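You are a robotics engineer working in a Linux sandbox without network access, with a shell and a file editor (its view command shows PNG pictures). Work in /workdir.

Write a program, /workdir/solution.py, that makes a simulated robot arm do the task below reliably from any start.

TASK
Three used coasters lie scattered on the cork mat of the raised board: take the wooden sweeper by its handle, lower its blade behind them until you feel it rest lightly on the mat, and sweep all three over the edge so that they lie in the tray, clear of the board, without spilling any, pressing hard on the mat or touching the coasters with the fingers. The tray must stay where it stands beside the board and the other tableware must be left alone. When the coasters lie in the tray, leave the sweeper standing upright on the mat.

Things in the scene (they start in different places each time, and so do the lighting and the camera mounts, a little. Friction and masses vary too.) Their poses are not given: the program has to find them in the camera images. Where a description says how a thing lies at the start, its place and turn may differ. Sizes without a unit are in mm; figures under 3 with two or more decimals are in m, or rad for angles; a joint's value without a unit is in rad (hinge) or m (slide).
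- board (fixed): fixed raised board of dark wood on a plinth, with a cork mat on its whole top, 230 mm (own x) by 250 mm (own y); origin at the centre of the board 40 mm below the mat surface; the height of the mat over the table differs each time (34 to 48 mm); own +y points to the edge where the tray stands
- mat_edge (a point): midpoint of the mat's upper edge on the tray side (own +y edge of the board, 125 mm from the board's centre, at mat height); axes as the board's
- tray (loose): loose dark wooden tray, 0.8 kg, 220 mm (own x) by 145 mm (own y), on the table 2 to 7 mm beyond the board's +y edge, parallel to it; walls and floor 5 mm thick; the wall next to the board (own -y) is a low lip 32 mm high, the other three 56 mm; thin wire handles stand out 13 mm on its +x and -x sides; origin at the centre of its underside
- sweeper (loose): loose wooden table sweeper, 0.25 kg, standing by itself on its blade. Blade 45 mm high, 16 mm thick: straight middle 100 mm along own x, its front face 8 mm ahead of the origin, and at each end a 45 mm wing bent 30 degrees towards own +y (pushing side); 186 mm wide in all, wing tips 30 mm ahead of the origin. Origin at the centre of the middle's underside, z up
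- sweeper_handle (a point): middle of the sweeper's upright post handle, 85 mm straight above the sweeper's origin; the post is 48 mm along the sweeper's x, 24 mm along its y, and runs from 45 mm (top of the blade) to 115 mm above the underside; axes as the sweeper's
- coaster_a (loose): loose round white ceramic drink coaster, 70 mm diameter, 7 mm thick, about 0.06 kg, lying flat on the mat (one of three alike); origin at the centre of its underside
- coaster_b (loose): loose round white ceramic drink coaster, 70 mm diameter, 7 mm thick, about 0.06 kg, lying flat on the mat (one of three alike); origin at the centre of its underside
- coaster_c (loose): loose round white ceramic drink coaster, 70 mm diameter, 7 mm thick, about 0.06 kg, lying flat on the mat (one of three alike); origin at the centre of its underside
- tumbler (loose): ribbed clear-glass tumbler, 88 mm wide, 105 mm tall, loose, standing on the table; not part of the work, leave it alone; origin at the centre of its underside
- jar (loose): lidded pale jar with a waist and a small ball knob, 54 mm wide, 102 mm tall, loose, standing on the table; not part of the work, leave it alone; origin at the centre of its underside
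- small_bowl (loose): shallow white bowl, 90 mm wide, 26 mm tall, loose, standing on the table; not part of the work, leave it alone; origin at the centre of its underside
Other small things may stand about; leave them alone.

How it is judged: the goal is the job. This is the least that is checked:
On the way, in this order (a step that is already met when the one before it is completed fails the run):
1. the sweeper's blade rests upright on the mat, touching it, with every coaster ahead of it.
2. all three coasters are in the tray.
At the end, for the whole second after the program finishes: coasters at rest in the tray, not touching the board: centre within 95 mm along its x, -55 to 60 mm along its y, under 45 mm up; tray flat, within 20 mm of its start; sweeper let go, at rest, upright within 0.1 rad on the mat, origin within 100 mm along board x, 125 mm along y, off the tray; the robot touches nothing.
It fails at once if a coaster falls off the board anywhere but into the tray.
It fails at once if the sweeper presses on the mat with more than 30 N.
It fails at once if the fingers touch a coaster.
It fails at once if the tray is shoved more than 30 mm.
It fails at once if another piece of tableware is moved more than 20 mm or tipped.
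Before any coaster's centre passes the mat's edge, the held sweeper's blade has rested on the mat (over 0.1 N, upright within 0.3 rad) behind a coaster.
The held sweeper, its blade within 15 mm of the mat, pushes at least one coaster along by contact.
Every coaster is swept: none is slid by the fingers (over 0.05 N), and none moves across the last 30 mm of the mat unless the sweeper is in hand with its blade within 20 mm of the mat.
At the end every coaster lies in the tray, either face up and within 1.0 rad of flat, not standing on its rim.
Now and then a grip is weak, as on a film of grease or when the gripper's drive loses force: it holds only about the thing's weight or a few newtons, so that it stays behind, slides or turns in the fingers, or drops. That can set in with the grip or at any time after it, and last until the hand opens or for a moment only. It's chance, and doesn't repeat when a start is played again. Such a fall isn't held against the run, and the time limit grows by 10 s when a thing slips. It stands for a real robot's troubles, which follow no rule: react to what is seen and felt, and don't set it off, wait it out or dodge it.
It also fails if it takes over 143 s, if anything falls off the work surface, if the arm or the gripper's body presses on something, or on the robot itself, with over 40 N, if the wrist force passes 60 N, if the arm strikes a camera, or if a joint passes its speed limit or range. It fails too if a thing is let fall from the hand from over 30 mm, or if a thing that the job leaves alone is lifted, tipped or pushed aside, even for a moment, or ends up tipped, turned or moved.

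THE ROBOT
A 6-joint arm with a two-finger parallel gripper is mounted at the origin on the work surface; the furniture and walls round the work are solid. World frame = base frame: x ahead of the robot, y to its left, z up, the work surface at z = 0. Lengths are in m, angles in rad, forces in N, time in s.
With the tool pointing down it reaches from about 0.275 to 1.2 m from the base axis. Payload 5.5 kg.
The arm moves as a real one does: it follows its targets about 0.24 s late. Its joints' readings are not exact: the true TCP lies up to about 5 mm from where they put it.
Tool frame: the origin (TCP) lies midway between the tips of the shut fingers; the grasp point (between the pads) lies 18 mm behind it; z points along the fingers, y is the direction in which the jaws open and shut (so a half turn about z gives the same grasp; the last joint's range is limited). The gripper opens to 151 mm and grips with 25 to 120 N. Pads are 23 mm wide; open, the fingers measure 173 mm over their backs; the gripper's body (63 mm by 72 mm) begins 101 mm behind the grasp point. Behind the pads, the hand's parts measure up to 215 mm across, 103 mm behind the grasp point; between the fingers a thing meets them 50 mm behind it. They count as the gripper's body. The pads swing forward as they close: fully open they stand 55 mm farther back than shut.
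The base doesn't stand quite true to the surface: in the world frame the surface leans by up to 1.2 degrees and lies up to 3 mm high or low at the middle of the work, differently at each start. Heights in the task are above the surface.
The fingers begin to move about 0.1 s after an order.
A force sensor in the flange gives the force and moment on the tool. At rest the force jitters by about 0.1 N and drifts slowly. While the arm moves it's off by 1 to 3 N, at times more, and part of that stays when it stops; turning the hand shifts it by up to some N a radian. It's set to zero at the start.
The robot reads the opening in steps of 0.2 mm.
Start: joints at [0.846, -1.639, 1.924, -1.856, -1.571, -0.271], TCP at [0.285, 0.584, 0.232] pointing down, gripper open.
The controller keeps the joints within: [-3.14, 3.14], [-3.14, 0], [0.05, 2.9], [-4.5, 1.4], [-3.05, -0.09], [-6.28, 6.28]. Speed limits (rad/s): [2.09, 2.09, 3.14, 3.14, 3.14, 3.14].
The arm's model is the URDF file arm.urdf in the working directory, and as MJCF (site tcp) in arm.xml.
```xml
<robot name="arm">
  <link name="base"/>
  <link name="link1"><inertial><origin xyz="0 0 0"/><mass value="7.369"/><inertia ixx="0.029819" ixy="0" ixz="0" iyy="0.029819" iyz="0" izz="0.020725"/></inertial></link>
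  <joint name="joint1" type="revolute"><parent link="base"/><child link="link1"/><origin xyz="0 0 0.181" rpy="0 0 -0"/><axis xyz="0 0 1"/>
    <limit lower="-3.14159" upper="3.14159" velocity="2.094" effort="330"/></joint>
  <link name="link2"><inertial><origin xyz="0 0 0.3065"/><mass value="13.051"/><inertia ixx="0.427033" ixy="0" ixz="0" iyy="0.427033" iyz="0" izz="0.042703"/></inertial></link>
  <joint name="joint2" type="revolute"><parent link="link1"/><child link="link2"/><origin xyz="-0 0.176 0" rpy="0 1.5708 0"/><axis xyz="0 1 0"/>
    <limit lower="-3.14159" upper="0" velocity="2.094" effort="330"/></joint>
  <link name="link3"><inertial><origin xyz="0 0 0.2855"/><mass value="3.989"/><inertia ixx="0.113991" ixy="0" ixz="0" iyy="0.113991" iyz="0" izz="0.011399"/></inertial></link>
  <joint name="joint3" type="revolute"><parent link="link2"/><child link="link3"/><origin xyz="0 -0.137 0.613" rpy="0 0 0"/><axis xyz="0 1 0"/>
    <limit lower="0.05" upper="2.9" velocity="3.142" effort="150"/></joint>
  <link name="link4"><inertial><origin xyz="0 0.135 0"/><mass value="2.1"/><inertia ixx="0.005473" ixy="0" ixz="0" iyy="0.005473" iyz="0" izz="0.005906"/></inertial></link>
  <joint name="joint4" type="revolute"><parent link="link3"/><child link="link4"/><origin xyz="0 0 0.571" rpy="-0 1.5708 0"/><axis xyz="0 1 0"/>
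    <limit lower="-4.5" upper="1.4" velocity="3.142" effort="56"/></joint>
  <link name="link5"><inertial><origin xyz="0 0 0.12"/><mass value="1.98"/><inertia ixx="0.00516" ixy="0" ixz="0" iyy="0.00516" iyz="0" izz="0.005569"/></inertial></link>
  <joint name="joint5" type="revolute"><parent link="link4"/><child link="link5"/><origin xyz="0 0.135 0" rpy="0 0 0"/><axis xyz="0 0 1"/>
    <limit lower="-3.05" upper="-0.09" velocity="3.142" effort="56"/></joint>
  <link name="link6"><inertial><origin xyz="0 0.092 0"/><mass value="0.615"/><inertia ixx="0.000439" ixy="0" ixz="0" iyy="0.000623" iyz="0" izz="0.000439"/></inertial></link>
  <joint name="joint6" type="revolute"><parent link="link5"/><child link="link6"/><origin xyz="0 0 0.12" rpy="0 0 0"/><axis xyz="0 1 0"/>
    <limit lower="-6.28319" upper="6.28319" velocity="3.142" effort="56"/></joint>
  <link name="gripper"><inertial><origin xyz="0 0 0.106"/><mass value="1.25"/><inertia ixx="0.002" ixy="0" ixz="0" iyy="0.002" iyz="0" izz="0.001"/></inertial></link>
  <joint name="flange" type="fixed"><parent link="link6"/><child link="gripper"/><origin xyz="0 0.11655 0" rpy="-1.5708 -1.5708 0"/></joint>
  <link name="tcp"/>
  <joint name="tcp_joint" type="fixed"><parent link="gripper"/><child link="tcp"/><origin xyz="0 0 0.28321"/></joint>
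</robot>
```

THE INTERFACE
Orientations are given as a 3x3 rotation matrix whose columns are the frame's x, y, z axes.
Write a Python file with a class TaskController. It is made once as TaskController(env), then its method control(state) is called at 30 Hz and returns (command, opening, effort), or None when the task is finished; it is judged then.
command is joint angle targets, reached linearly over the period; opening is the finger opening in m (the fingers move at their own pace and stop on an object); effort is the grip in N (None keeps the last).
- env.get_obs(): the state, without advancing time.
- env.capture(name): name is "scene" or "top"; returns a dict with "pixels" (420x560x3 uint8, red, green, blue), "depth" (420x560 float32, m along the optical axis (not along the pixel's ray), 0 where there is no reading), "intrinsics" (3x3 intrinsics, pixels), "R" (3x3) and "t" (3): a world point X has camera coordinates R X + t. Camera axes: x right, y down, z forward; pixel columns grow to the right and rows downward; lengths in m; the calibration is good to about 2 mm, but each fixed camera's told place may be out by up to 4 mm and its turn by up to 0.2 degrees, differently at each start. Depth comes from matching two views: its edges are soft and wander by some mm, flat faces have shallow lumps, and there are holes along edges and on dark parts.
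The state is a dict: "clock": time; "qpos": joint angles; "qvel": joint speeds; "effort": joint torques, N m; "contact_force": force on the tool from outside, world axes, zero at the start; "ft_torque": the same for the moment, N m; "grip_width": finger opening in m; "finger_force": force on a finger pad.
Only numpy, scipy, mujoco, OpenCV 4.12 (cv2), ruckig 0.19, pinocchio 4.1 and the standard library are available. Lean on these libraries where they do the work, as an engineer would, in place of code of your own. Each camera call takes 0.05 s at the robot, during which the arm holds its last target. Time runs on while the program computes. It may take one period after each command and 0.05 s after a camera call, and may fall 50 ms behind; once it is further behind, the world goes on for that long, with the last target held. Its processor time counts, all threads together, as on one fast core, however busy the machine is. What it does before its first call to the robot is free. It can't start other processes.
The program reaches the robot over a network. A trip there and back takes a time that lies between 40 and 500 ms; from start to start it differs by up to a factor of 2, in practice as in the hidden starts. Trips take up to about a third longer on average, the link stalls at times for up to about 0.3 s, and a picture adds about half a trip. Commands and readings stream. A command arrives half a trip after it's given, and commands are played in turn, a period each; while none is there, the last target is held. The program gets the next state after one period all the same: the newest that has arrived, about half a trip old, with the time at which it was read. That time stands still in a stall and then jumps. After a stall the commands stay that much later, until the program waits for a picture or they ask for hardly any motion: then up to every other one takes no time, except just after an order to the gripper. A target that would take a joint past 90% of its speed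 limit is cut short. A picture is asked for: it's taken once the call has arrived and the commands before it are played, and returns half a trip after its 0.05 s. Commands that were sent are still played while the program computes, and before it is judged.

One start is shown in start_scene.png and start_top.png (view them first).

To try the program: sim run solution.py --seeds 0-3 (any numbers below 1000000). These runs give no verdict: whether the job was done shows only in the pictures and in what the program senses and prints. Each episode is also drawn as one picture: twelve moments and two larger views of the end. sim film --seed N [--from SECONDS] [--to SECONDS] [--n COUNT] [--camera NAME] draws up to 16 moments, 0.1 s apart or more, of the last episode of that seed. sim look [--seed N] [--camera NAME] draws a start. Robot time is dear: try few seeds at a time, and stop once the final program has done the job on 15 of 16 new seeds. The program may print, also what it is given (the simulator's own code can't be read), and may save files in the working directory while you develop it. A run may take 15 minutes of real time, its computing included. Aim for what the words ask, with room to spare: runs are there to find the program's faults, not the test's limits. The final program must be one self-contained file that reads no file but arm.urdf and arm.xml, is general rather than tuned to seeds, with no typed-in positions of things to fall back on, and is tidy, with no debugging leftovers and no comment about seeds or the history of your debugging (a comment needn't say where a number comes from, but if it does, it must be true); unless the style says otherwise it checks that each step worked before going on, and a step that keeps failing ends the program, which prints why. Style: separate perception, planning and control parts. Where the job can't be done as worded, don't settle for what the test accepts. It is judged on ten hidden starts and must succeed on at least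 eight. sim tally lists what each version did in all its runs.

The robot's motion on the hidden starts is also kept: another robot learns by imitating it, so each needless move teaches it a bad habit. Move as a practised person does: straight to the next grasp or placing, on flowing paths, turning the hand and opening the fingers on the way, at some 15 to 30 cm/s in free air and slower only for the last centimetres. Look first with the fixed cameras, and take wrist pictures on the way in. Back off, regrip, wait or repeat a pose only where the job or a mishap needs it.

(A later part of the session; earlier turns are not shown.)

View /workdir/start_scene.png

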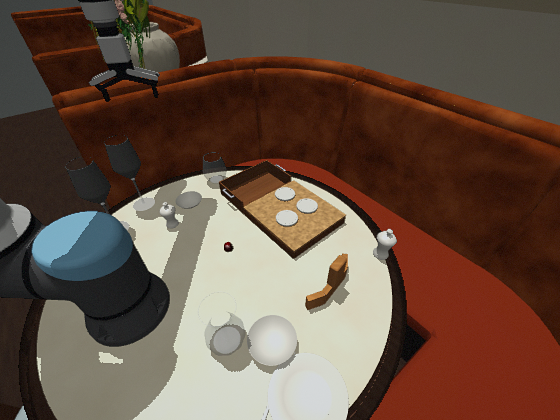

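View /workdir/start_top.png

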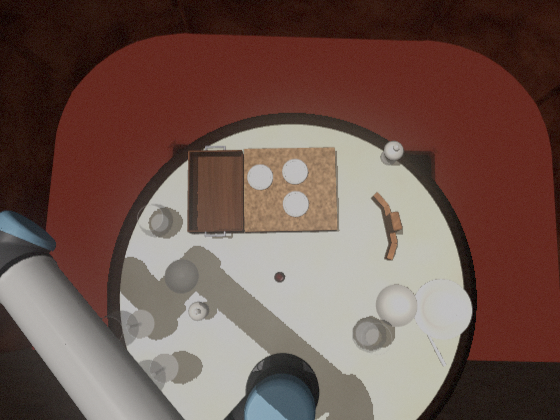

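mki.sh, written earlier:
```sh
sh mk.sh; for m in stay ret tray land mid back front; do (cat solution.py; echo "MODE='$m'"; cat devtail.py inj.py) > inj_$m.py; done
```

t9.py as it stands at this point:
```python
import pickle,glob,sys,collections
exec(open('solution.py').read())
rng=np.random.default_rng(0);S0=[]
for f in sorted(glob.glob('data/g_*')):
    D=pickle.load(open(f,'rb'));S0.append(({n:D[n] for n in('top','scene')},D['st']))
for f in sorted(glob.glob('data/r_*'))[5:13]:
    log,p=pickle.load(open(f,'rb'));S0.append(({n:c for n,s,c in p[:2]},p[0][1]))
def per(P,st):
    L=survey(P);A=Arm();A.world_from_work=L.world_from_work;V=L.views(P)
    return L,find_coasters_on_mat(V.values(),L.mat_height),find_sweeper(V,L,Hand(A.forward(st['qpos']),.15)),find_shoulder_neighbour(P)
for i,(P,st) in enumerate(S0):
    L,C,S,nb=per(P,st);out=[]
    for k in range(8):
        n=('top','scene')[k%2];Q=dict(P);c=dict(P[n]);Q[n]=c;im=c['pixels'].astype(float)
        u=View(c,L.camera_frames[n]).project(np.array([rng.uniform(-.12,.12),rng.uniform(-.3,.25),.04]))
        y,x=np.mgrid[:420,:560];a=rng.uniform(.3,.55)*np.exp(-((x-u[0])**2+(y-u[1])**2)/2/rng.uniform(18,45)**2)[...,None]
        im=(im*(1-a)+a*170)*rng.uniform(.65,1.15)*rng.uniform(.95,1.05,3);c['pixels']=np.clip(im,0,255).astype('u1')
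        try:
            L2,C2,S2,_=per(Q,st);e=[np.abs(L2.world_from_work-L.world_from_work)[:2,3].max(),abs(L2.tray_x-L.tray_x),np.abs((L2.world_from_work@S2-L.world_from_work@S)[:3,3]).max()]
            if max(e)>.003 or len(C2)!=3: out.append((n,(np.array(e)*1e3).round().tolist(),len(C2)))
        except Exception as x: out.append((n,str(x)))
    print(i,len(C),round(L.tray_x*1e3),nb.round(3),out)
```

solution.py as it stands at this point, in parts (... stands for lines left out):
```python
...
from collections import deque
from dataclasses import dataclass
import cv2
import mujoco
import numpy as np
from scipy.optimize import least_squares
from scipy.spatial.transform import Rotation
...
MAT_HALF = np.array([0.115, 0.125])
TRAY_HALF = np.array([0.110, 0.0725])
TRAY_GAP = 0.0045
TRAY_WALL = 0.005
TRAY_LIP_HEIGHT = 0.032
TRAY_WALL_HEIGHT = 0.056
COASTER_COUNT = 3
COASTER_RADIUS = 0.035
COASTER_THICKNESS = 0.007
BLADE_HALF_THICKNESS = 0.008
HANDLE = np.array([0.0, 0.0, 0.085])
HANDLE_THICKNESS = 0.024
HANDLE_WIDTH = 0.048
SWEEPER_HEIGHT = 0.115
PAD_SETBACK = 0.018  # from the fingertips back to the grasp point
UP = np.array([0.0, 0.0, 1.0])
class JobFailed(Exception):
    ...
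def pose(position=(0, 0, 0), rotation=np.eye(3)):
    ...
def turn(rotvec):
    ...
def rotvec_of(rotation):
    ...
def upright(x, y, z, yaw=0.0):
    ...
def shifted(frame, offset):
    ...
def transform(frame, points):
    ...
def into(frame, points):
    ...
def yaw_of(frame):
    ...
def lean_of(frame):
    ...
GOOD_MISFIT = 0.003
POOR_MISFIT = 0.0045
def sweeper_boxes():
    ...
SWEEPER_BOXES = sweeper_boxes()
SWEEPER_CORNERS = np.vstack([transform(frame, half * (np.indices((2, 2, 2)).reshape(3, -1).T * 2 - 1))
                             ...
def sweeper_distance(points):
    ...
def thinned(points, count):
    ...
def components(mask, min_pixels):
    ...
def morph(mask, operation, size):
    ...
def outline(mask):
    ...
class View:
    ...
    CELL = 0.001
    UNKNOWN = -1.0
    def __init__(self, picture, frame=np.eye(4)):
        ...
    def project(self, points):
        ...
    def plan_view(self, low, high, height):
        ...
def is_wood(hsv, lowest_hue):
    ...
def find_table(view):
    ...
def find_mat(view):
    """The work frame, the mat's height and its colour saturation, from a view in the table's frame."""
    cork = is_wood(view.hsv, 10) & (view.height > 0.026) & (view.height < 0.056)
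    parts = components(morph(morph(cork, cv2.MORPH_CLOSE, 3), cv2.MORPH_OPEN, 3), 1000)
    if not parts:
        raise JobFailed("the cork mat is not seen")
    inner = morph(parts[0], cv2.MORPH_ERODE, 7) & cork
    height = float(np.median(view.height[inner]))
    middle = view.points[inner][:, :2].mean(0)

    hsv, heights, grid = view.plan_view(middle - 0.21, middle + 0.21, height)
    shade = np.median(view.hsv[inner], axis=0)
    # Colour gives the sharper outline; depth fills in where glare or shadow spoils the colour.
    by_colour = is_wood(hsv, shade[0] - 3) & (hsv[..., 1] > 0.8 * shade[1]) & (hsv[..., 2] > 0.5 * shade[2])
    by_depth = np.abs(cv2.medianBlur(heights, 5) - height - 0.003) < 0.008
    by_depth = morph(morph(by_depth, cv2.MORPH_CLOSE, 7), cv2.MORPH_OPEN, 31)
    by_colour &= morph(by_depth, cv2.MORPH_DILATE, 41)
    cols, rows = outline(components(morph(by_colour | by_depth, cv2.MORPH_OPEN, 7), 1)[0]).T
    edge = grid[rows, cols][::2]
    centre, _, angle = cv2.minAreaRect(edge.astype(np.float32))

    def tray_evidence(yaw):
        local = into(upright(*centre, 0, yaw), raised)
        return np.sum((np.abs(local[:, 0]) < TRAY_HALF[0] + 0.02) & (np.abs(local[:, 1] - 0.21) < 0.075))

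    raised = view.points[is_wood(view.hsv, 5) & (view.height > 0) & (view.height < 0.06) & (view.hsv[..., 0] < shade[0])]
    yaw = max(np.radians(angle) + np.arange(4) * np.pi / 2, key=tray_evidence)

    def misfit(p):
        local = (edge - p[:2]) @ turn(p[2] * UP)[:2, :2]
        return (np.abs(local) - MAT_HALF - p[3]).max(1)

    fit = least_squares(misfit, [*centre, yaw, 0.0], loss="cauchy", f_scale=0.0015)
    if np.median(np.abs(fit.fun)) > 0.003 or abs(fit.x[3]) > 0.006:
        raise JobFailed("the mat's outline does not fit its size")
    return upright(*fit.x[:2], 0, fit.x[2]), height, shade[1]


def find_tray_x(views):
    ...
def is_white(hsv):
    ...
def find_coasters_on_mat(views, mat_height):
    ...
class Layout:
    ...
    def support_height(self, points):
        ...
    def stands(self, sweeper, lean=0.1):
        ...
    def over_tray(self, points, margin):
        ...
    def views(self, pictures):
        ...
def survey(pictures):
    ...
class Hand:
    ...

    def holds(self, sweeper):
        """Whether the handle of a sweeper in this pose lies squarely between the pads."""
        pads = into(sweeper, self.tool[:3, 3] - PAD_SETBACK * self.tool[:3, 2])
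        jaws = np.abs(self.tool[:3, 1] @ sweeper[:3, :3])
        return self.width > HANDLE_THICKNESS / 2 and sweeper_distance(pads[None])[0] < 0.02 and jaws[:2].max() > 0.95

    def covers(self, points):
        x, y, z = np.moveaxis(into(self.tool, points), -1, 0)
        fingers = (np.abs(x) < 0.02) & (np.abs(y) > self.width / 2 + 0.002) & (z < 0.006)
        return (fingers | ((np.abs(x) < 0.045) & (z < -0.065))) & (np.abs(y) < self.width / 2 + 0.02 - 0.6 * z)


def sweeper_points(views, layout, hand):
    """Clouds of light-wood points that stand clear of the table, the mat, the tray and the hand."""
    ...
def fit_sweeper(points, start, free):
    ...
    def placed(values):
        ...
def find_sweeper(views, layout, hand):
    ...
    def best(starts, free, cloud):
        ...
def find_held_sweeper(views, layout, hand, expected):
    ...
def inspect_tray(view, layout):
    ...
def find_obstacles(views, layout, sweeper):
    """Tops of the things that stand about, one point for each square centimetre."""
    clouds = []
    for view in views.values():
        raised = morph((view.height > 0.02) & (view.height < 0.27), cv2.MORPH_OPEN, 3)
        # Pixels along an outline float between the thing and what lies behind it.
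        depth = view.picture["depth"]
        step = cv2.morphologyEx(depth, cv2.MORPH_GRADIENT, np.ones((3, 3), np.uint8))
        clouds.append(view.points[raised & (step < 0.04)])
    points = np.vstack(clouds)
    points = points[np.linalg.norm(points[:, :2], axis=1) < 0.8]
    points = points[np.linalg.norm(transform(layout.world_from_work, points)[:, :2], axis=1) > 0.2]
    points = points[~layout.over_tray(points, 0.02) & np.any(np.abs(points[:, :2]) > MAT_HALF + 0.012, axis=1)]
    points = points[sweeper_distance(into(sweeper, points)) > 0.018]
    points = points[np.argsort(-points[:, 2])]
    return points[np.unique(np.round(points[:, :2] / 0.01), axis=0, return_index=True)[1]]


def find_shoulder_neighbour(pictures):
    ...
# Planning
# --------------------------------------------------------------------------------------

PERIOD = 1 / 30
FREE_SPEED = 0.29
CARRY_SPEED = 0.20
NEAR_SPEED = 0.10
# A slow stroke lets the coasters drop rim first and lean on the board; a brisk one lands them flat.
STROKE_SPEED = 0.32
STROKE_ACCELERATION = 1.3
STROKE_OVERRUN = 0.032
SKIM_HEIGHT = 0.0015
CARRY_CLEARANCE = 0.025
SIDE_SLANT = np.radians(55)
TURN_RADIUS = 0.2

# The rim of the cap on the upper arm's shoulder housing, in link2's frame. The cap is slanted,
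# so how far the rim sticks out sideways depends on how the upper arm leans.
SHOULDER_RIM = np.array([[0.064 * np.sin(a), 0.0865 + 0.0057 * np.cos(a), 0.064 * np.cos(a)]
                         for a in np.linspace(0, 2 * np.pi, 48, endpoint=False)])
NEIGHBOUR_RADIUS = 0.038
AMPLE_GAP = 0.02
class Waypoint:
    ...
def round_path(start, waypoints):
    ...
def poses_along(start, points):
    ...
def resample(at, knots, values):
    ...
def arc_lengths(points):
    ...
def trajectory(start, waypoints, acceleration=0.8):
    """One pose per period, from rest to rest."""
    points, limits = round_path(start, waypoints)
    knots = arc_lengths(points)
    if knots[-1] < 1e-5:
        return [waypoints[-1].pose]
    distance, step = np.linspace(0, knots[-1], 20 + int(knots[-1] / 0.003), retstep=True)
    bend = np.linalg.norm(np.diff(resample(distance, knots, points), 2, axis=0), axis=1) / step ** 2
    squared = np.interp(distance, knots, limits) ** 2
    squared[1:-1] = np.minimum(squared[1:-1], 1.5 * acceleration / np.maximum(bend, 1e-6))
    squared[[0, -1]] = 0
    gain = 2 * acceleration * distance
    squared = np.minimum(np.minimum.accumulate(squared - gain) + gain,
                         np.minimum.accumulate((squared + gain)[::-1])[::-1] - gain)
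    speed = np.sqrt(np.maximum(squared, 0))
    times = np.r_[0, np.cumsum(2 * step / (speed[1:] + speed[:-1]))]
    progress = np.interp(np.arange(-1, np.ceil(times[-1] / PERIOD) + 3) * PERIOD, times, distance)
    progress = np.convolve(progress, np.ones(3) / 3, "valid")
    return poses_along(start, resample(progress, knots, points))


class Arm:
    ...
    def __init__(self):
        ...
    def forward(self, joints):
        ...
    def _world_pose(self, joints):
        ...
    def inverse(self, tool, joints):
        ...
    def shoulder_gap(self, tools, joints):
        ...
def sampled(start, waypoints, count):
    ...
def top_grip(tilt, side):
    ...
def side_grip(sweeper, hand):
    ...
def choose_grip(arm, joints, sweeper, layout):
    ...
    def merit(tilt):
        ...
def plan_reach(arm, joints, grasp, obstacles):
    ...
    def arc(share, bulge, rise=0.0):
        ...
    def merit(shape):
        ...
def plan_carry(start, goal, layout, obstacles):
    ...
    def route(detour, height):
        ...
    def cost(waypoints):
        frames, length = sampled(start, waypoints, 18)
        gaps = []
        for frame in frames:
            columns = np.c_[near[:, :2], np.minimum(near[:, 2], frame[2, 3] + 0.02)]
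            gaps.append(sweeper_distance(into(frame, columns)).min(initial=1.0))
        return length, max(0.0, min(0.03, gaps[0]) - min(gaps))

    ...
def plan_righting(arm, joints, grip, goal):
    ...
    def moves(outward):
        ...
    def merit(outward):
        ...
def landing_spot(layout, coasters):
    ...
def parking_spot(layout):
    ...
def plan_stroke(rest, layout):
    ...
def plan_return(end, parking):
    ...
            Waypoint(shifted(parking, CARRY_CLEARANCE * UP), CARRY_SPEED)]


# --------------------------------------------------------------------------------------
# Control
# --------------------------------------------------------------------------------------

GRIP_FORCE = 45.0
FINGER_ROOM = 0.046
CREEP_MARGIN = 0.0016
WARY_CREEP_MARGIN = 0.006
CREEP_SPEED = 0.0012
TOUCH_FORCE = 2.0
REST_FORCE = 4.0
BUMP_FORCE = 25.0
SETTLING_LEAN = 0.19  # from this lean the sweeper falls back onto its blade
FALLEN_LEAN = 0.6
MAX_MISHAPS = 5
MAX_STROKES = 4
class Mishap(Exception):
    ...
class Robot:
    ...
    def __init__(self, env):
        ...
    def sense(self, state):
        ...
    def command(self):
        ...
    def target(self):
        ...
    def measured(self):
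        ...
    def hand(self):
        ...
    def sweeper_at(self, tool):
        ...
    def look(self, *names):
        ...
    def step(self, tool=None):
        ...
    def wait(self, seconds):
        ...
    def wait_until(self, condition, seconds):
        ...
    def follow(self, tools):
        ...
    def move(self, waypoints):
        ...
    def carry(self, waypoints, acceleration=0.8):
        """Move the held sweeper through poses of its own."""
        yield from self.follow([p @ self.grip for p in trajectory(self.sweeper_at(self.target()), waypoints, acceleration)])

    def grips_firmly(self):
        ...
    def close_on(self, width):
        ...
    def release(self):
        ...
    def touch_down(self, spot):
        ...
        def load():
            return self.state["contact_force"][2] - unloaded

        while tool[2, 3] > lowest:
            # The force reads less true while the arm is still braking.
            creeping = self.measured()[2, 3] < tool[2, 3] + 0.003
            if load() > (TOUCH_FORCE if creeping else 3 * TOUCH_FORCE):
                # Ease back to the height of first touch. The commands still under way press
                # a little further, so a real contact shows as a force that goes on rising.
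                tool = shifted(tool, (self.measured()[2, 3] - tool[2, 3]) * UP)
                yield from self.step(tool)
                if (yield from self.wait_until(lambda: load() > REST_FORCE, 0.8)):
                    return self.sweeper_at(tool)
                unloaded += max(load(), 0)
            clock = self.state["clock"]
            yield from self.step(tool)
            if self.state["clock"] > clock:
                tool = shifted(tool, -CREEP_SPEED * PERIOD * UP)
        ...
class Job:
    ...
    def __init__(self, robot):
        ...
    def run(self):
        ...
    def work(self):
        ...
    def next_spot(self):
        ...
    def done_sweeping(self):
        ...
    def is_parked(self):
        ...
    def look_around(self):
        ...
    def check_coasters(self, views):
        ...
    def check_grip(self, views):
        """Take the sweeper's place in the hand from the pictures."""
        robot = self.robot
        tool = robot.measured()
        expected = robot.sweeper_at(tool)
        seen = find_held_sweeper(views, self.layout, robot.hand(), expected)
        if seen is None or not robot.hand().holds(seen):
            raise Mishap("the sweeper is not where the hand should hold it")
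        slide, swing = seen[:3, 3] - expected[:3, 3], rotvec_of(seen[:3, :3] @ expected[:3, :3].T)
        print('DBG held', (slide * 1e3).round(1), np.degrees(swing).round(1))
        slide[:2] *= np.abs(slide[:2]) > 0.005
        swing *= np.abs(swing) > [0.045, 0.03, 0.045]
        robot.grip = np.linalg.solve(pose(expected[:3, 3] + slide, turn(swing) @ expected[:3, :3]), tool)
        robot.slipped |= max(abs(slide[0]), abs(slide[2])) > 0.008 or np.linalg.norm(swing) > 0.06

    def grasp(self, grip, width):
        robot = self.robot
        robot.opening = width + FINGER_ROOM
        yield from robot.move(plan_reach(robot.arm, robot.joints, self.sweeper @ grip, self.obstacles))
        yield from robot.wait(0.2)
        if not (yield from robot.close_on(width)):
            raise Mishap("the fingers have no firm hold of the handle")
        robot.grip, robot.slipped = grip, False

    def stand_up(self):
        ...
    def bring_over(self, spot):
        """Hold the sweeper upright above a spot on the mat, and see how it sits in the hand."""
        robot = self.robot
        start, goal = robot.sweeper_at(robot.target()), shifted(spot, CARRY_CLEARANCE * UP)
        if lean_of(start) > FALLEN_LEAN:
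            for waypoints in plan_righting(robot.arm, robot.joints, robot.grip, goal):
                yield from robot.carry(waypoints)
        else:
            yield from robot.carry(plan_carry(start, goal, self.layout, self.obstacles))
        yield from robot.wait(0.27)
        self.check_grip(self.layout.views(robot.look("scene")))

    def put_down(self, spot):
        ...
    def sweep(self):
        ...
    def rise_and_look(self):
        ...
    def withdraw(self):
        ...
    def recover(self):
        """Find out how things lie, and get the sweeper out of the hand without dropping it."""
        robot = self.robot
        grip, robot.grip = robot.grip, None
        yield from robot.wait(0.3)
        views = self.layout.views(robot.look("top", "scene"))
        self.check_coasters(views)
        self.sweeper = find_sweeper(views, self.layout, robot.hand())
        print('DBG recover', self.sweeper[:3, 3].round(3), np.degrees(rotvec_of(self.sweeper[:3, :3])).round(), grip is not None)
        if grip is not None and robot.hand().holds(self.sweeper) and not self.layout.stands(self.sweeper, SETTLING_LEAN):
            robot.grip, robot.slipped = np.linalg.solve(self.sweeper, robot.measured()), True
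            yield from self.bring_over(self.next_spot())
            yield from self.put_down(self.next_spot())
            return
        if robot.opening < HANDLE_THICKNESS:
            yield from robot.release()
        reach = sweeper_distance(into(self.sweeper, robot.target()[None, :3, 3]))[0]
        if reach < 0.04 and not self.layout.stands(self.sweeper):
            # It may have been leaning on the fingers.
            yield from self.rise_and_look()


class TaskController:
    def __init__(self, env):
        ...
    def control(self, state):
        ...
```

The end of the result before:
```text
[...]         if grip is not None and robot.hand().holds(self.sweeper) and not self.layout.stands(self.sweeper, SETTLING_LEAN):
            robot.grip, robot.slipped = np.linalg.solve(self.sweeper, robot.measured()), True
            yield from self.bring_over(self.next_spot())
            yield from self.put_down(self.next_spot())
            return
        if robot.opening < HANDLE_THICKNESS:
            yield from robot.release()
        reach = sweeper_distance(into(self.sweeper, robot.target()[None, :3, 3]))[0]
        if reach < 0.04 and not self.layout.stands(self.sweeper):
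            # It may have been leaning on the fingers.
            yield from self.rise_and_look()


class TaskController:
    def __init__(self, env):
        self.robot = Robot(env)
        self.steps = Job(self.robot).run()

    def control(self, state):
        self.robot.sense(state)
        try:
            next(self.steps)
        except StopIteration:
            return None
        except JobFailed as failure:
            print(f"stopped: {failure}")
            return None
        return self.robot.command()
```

```bash
cd /workdir; python3 - <<'E'
s=open('p_ctrl.py').read()
s=s.replace('''should hold it")
''','''should hold it")
        if self.layout.stands(seen, SETTLING_LEAN):
            raise Mishap("the sweeper has slid down onto the mat")
''')
s=s.replace("        slide[:2] *=","        # Small sideways shifts and turns are within the pictures' noise.\n        slide[:2] *=")
s=s.replace('''        yield from self.follow([p @ self.grip for p in trajectory(self.sweeper_at(self.target()), waypoints, acceleration)])''','''        yield from self.follow(trajectory(self.sweeper_at(self.target()), waypoints, acceleration) @ self.grip)''')
s=s.replace('''        if grip is not None and robot.hand().holds(self.sweeper) and not self.layout.stands(self.sweeper, SETTLING_LEAN):''','''        held = grip is not None and robot.hand().holds(self.sweeper)
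        if held and not self.layout.stands(self.sweeper, SETTLING_LEAN):''')
s=s.replace("        yield from robot.wait(0.2)\n","        yield from robot.wait(0.2)  # the arm lags more than the fingers do\n")
s=s.replace("        yield from robot.wait(0.27)\n","        yield from robot.wait(ARM_LAG)\n").replace("        yield from robot.wait(0.3)\n","        yield from robot.wait(ARM_LAG)\n").replace("GRIP_FORCE = 45.0","ARM_LAG = 0.27\nGRIP_FORCE = 45.0")
s=s.replace("            if self.state[\"clock\"] > clock:\n","            if self.state[\"clock\"] > clock:  # no creeping on while the link stalls\n")
open('p_ctrl.py','w').write(s)
s=open('p_plan.py').read()
s=s.replace("return [waypoints[-1].pose]","return waypoints[-1].pose[None]")
s=s.replace("max(0.0, min(0.03, gaps[0]) - min(gaps))","max(0.0, WING_CLEARANCE - min(gaps))").replace("CARRY_CLEARANCE = 0.025","CARRY_CLEARANCE = 0.025\nWING_CLEARANCE = 0.028")
s=s.replace("# A slow stroke lets the coasters drop rim first and lean on the board; a brisk one lands them flat.","# A brisk stroke that runs past the edge carries the coasters clear of the board as they drop.")
open('p_plan.py','w').write(s)
s=open('p_perc.py').read()
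s=s.replace("points)) > 0.018]","points)) > 0.03]")
s=s.replace('''    raised = view.points[is_wood(view.hsv, 5) & (view.height > 0) & (view.height < 0.06) & (view.hsv[..., 0] < shade[0])]
''','''    darker = is_wood(view.hsv, 5) & (view.hsv[..., 0] < shade[0])
    dark_wood = view.points[darker & (view.height > 0) & (view.height < 0.06)]
''').replace("0, yaw), raised)","0, yaw), dark_wood)")
s=s.replace('''    def covers(self, points):
''','''    def covers(self, points):
        """Which points lie in the fingers or the gripper's body."""
''')
open('p_perc.py','w').write(s)
E
cat > mk.sh <<'E'
cat p_head.py p_perc.py p_plan.py p_ctrl.py > full.py; grep -v "DBG" full.py > solution.py; cat full.py devtail.py > dev.py
E
sed -i 's/cat solution.py/cat full.py/' mki.sh; sh mki.sh; awk 'length>120{print FILENAME": "FNR}' solution.py; cat > t12.py <<'E'
exec(open('t9.py').read().split('for i,(P,st)')[0])
for i,(P,st) in enumerate(S0):
    L,C,S,nb=per(P,st);V=L.views(P);O=find_obstacles(V,L,S);A=Arm();A.world_from_work=L.world_from_work;A.neighbour=nb;q=st['qpos']
    sp=landing_spot(L,C);c=plan_carry(S,shifted(sp,.025*UP),L,O);G=choose_grip(A,q,S,L);r=plan_reach(A,q,S@G,O)
    tr=trajectory(S,c);gap=min(sweeper_distance(into(T,np.c_[O[:,:2],np.minimum(O[:,2],T[2,3]+.02)])).min() for T in tr)
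    tips=trajectory(A.forward(q),r)[:,:3,3]
    print(i,'detour',((c[1].pose-(S+sp)/2)[:2,3]*1e3).round(),'h',round((c[1].pose[2,3]-L.mat_height)*1e3),'gap',round(gap*1e3),'land',(sp[:2,3]*1e3).round(),'rear',round((C[:,1].min()-.035)*1e3),'reach s',round(len(tips)/30,1),'zmax',tips[:,2].max().round(3),'len ratio',round(arc_lengths(tips)[-1]/np.linalg.norm(tips[0]-tips[-1]),2))
E
python3 t12.py; cat p_plan.py | sed -n 1,45p
```

```text
0 detour [0. 0.] h 25 gap 47 land [  6. -99.] rear -67 reach s 4.4 zmax 0.234 len ratio 1.16
1 detour [-58.  55.] h 25 gap 35 land [   2. -100.] rear -70 reach s 4.6 zmax 0.231 len ratio 1.1
2 detour [0. 0.] h 25 gap 64 land [ -1. -88.] rear -53 reach s 5.0 zmax 0.223 len ratio 1.16
3 detour [0. 0.] h 25 gap 32 land [  -3. -100.] rear -70 reach s 4.5 zmax 0.217 len ratio 1.11
4 detour [0. 0.] h 25 gap 72 land [ -1. -90.] rear -55 reach s 4.3 zmax 0.232 len ratio 1.14
5 detour [0. 0.] h 25 gap 59 land [  6. -79.] rear -44 reach s 4.8 zmax 0.225 len ratio 1.14
6 detour [0. 0.] h 25 gap 41 land [ -5. -99.] rear -67 reach s 4.3 zmax 0.22 len ratio 1.11
7 detour [0. 0.] h 25 gap 44 land [  3. -94.] rear -59 reach s 4.7 zmax 0.221 len ratio 1.15
8 detour [0. 0.] h 25 gap 45 land [  1. -85.] rear -50 reach s 4.6 zmax 0.224 len ratio 1.12
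9 detour [0. 0.] h 25 gap 51 land [  4. -97.] rear -64 reach s 4.4 zmax 0.242 len ratio 1.21
10 detour [0. 0.] h 25 gap 41 land [  6. -94.] rear -59 reach s 4.4 zmax 0.225 len ratio 1.13
11 detour [0. 0.] h 25 gap 72 land [  3. -97.] rear -63 reach s 5.0 zmax 0.239 len ratio 1.16
12 detour [0. 0.] h 25 gap 46 land [  0. -90.] rear -55 reach s 4.6 zmax 0.238 len ratio 1.15
13 detour [0. 0.] h 25 gap 28 land [   5. -100.] rear -70 reach s 4.4 zmax 0.221 len ratio 1.11
14 detour [0. 0.] h 25 gap 71 land [ -0. -80.] rear -45 reach s 4.5 zmax 0.225 len ratio 1.15
15 detour [0. 0.] h 25 gap 38 land [  0. -86.] rear -51 reach s 4.4 zmax 0.235 len ratio 1.13
# --------------------------------------------------------------------------------------
# Planning
# --------------------------------------------------------------------------------------

PERIOD = 1 / 30
FREE_SPEED = 0.29
CARRY_SPEED = 0.20
NEAR_SPEED = 0.10
# A brisk stroke that runs past the edge carries the coasters clear of the board as they drop.
STROKE_SPEED = 0.32
STROKE_ACCELERATION = 1.3
STROKE_OVERRUN = 0.032
SKIM_HEIGHT = 0.0015
CARRY_CLEARANCE = 0.025
WING_CLEARANCE = 0.028
SIDE_SLANT = np.radians(55)
TURN_RADIUS = 0.2

# The rim of the cap on the upper arm's shoulder housing, in link2's frame. The cap is slanted,
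# so how far the rim sticks out sideways depends on how the upper arm leans.
SHOULDER_RIM = np.array([[0.064 * np.sin(a), 0.0865 + 0.0057 * np.cos(a), 0.064 * np.cos(a)]
                         for a in np.linspace(0, 2 * np.pi, 48, endpoint=False)])
NEIGHBOUR_RADIUS = 0.038
AMPLE_GAP = 0.02


@dataclass
class Waypoint:
    """A pose to pass, the speed on the leg to it, and how far before it the corner starts."""
    pose: np.ndarray
    speed: float
    blend: float = 0.0


def round_path(start, waypoints):
    """Points (position, scaled turn from the start) and speed limits along a path with rounded corners."""
    knots = np.array([np.r_[p[:3, 3], TURN_RADIUS * rotvec_of(p[:3, :3] @ start[:3, :3].T)]
                      for p in [start] + [w.pose for w in waypoints]])
    legs = np.diff(knots, axis=0)
    lengths = np.maximum(np.linalg.norm(legs, axis=1), 1e-9)
    blends = np.array([0.0] + [w.blend for w in waypoints[:-1]] + [0.0])
    shares = np.minimum(1, lengths / np.maximum(blends[:-1] + blends[1:], 1e-9)) / lengths
    u = np.linspace(0, 1, 16)[1:, None]
    points, speeds = [knots[:1]], [[waypoints[0].speed]]
    for i, waypoint in enumerate(waypoints):
```

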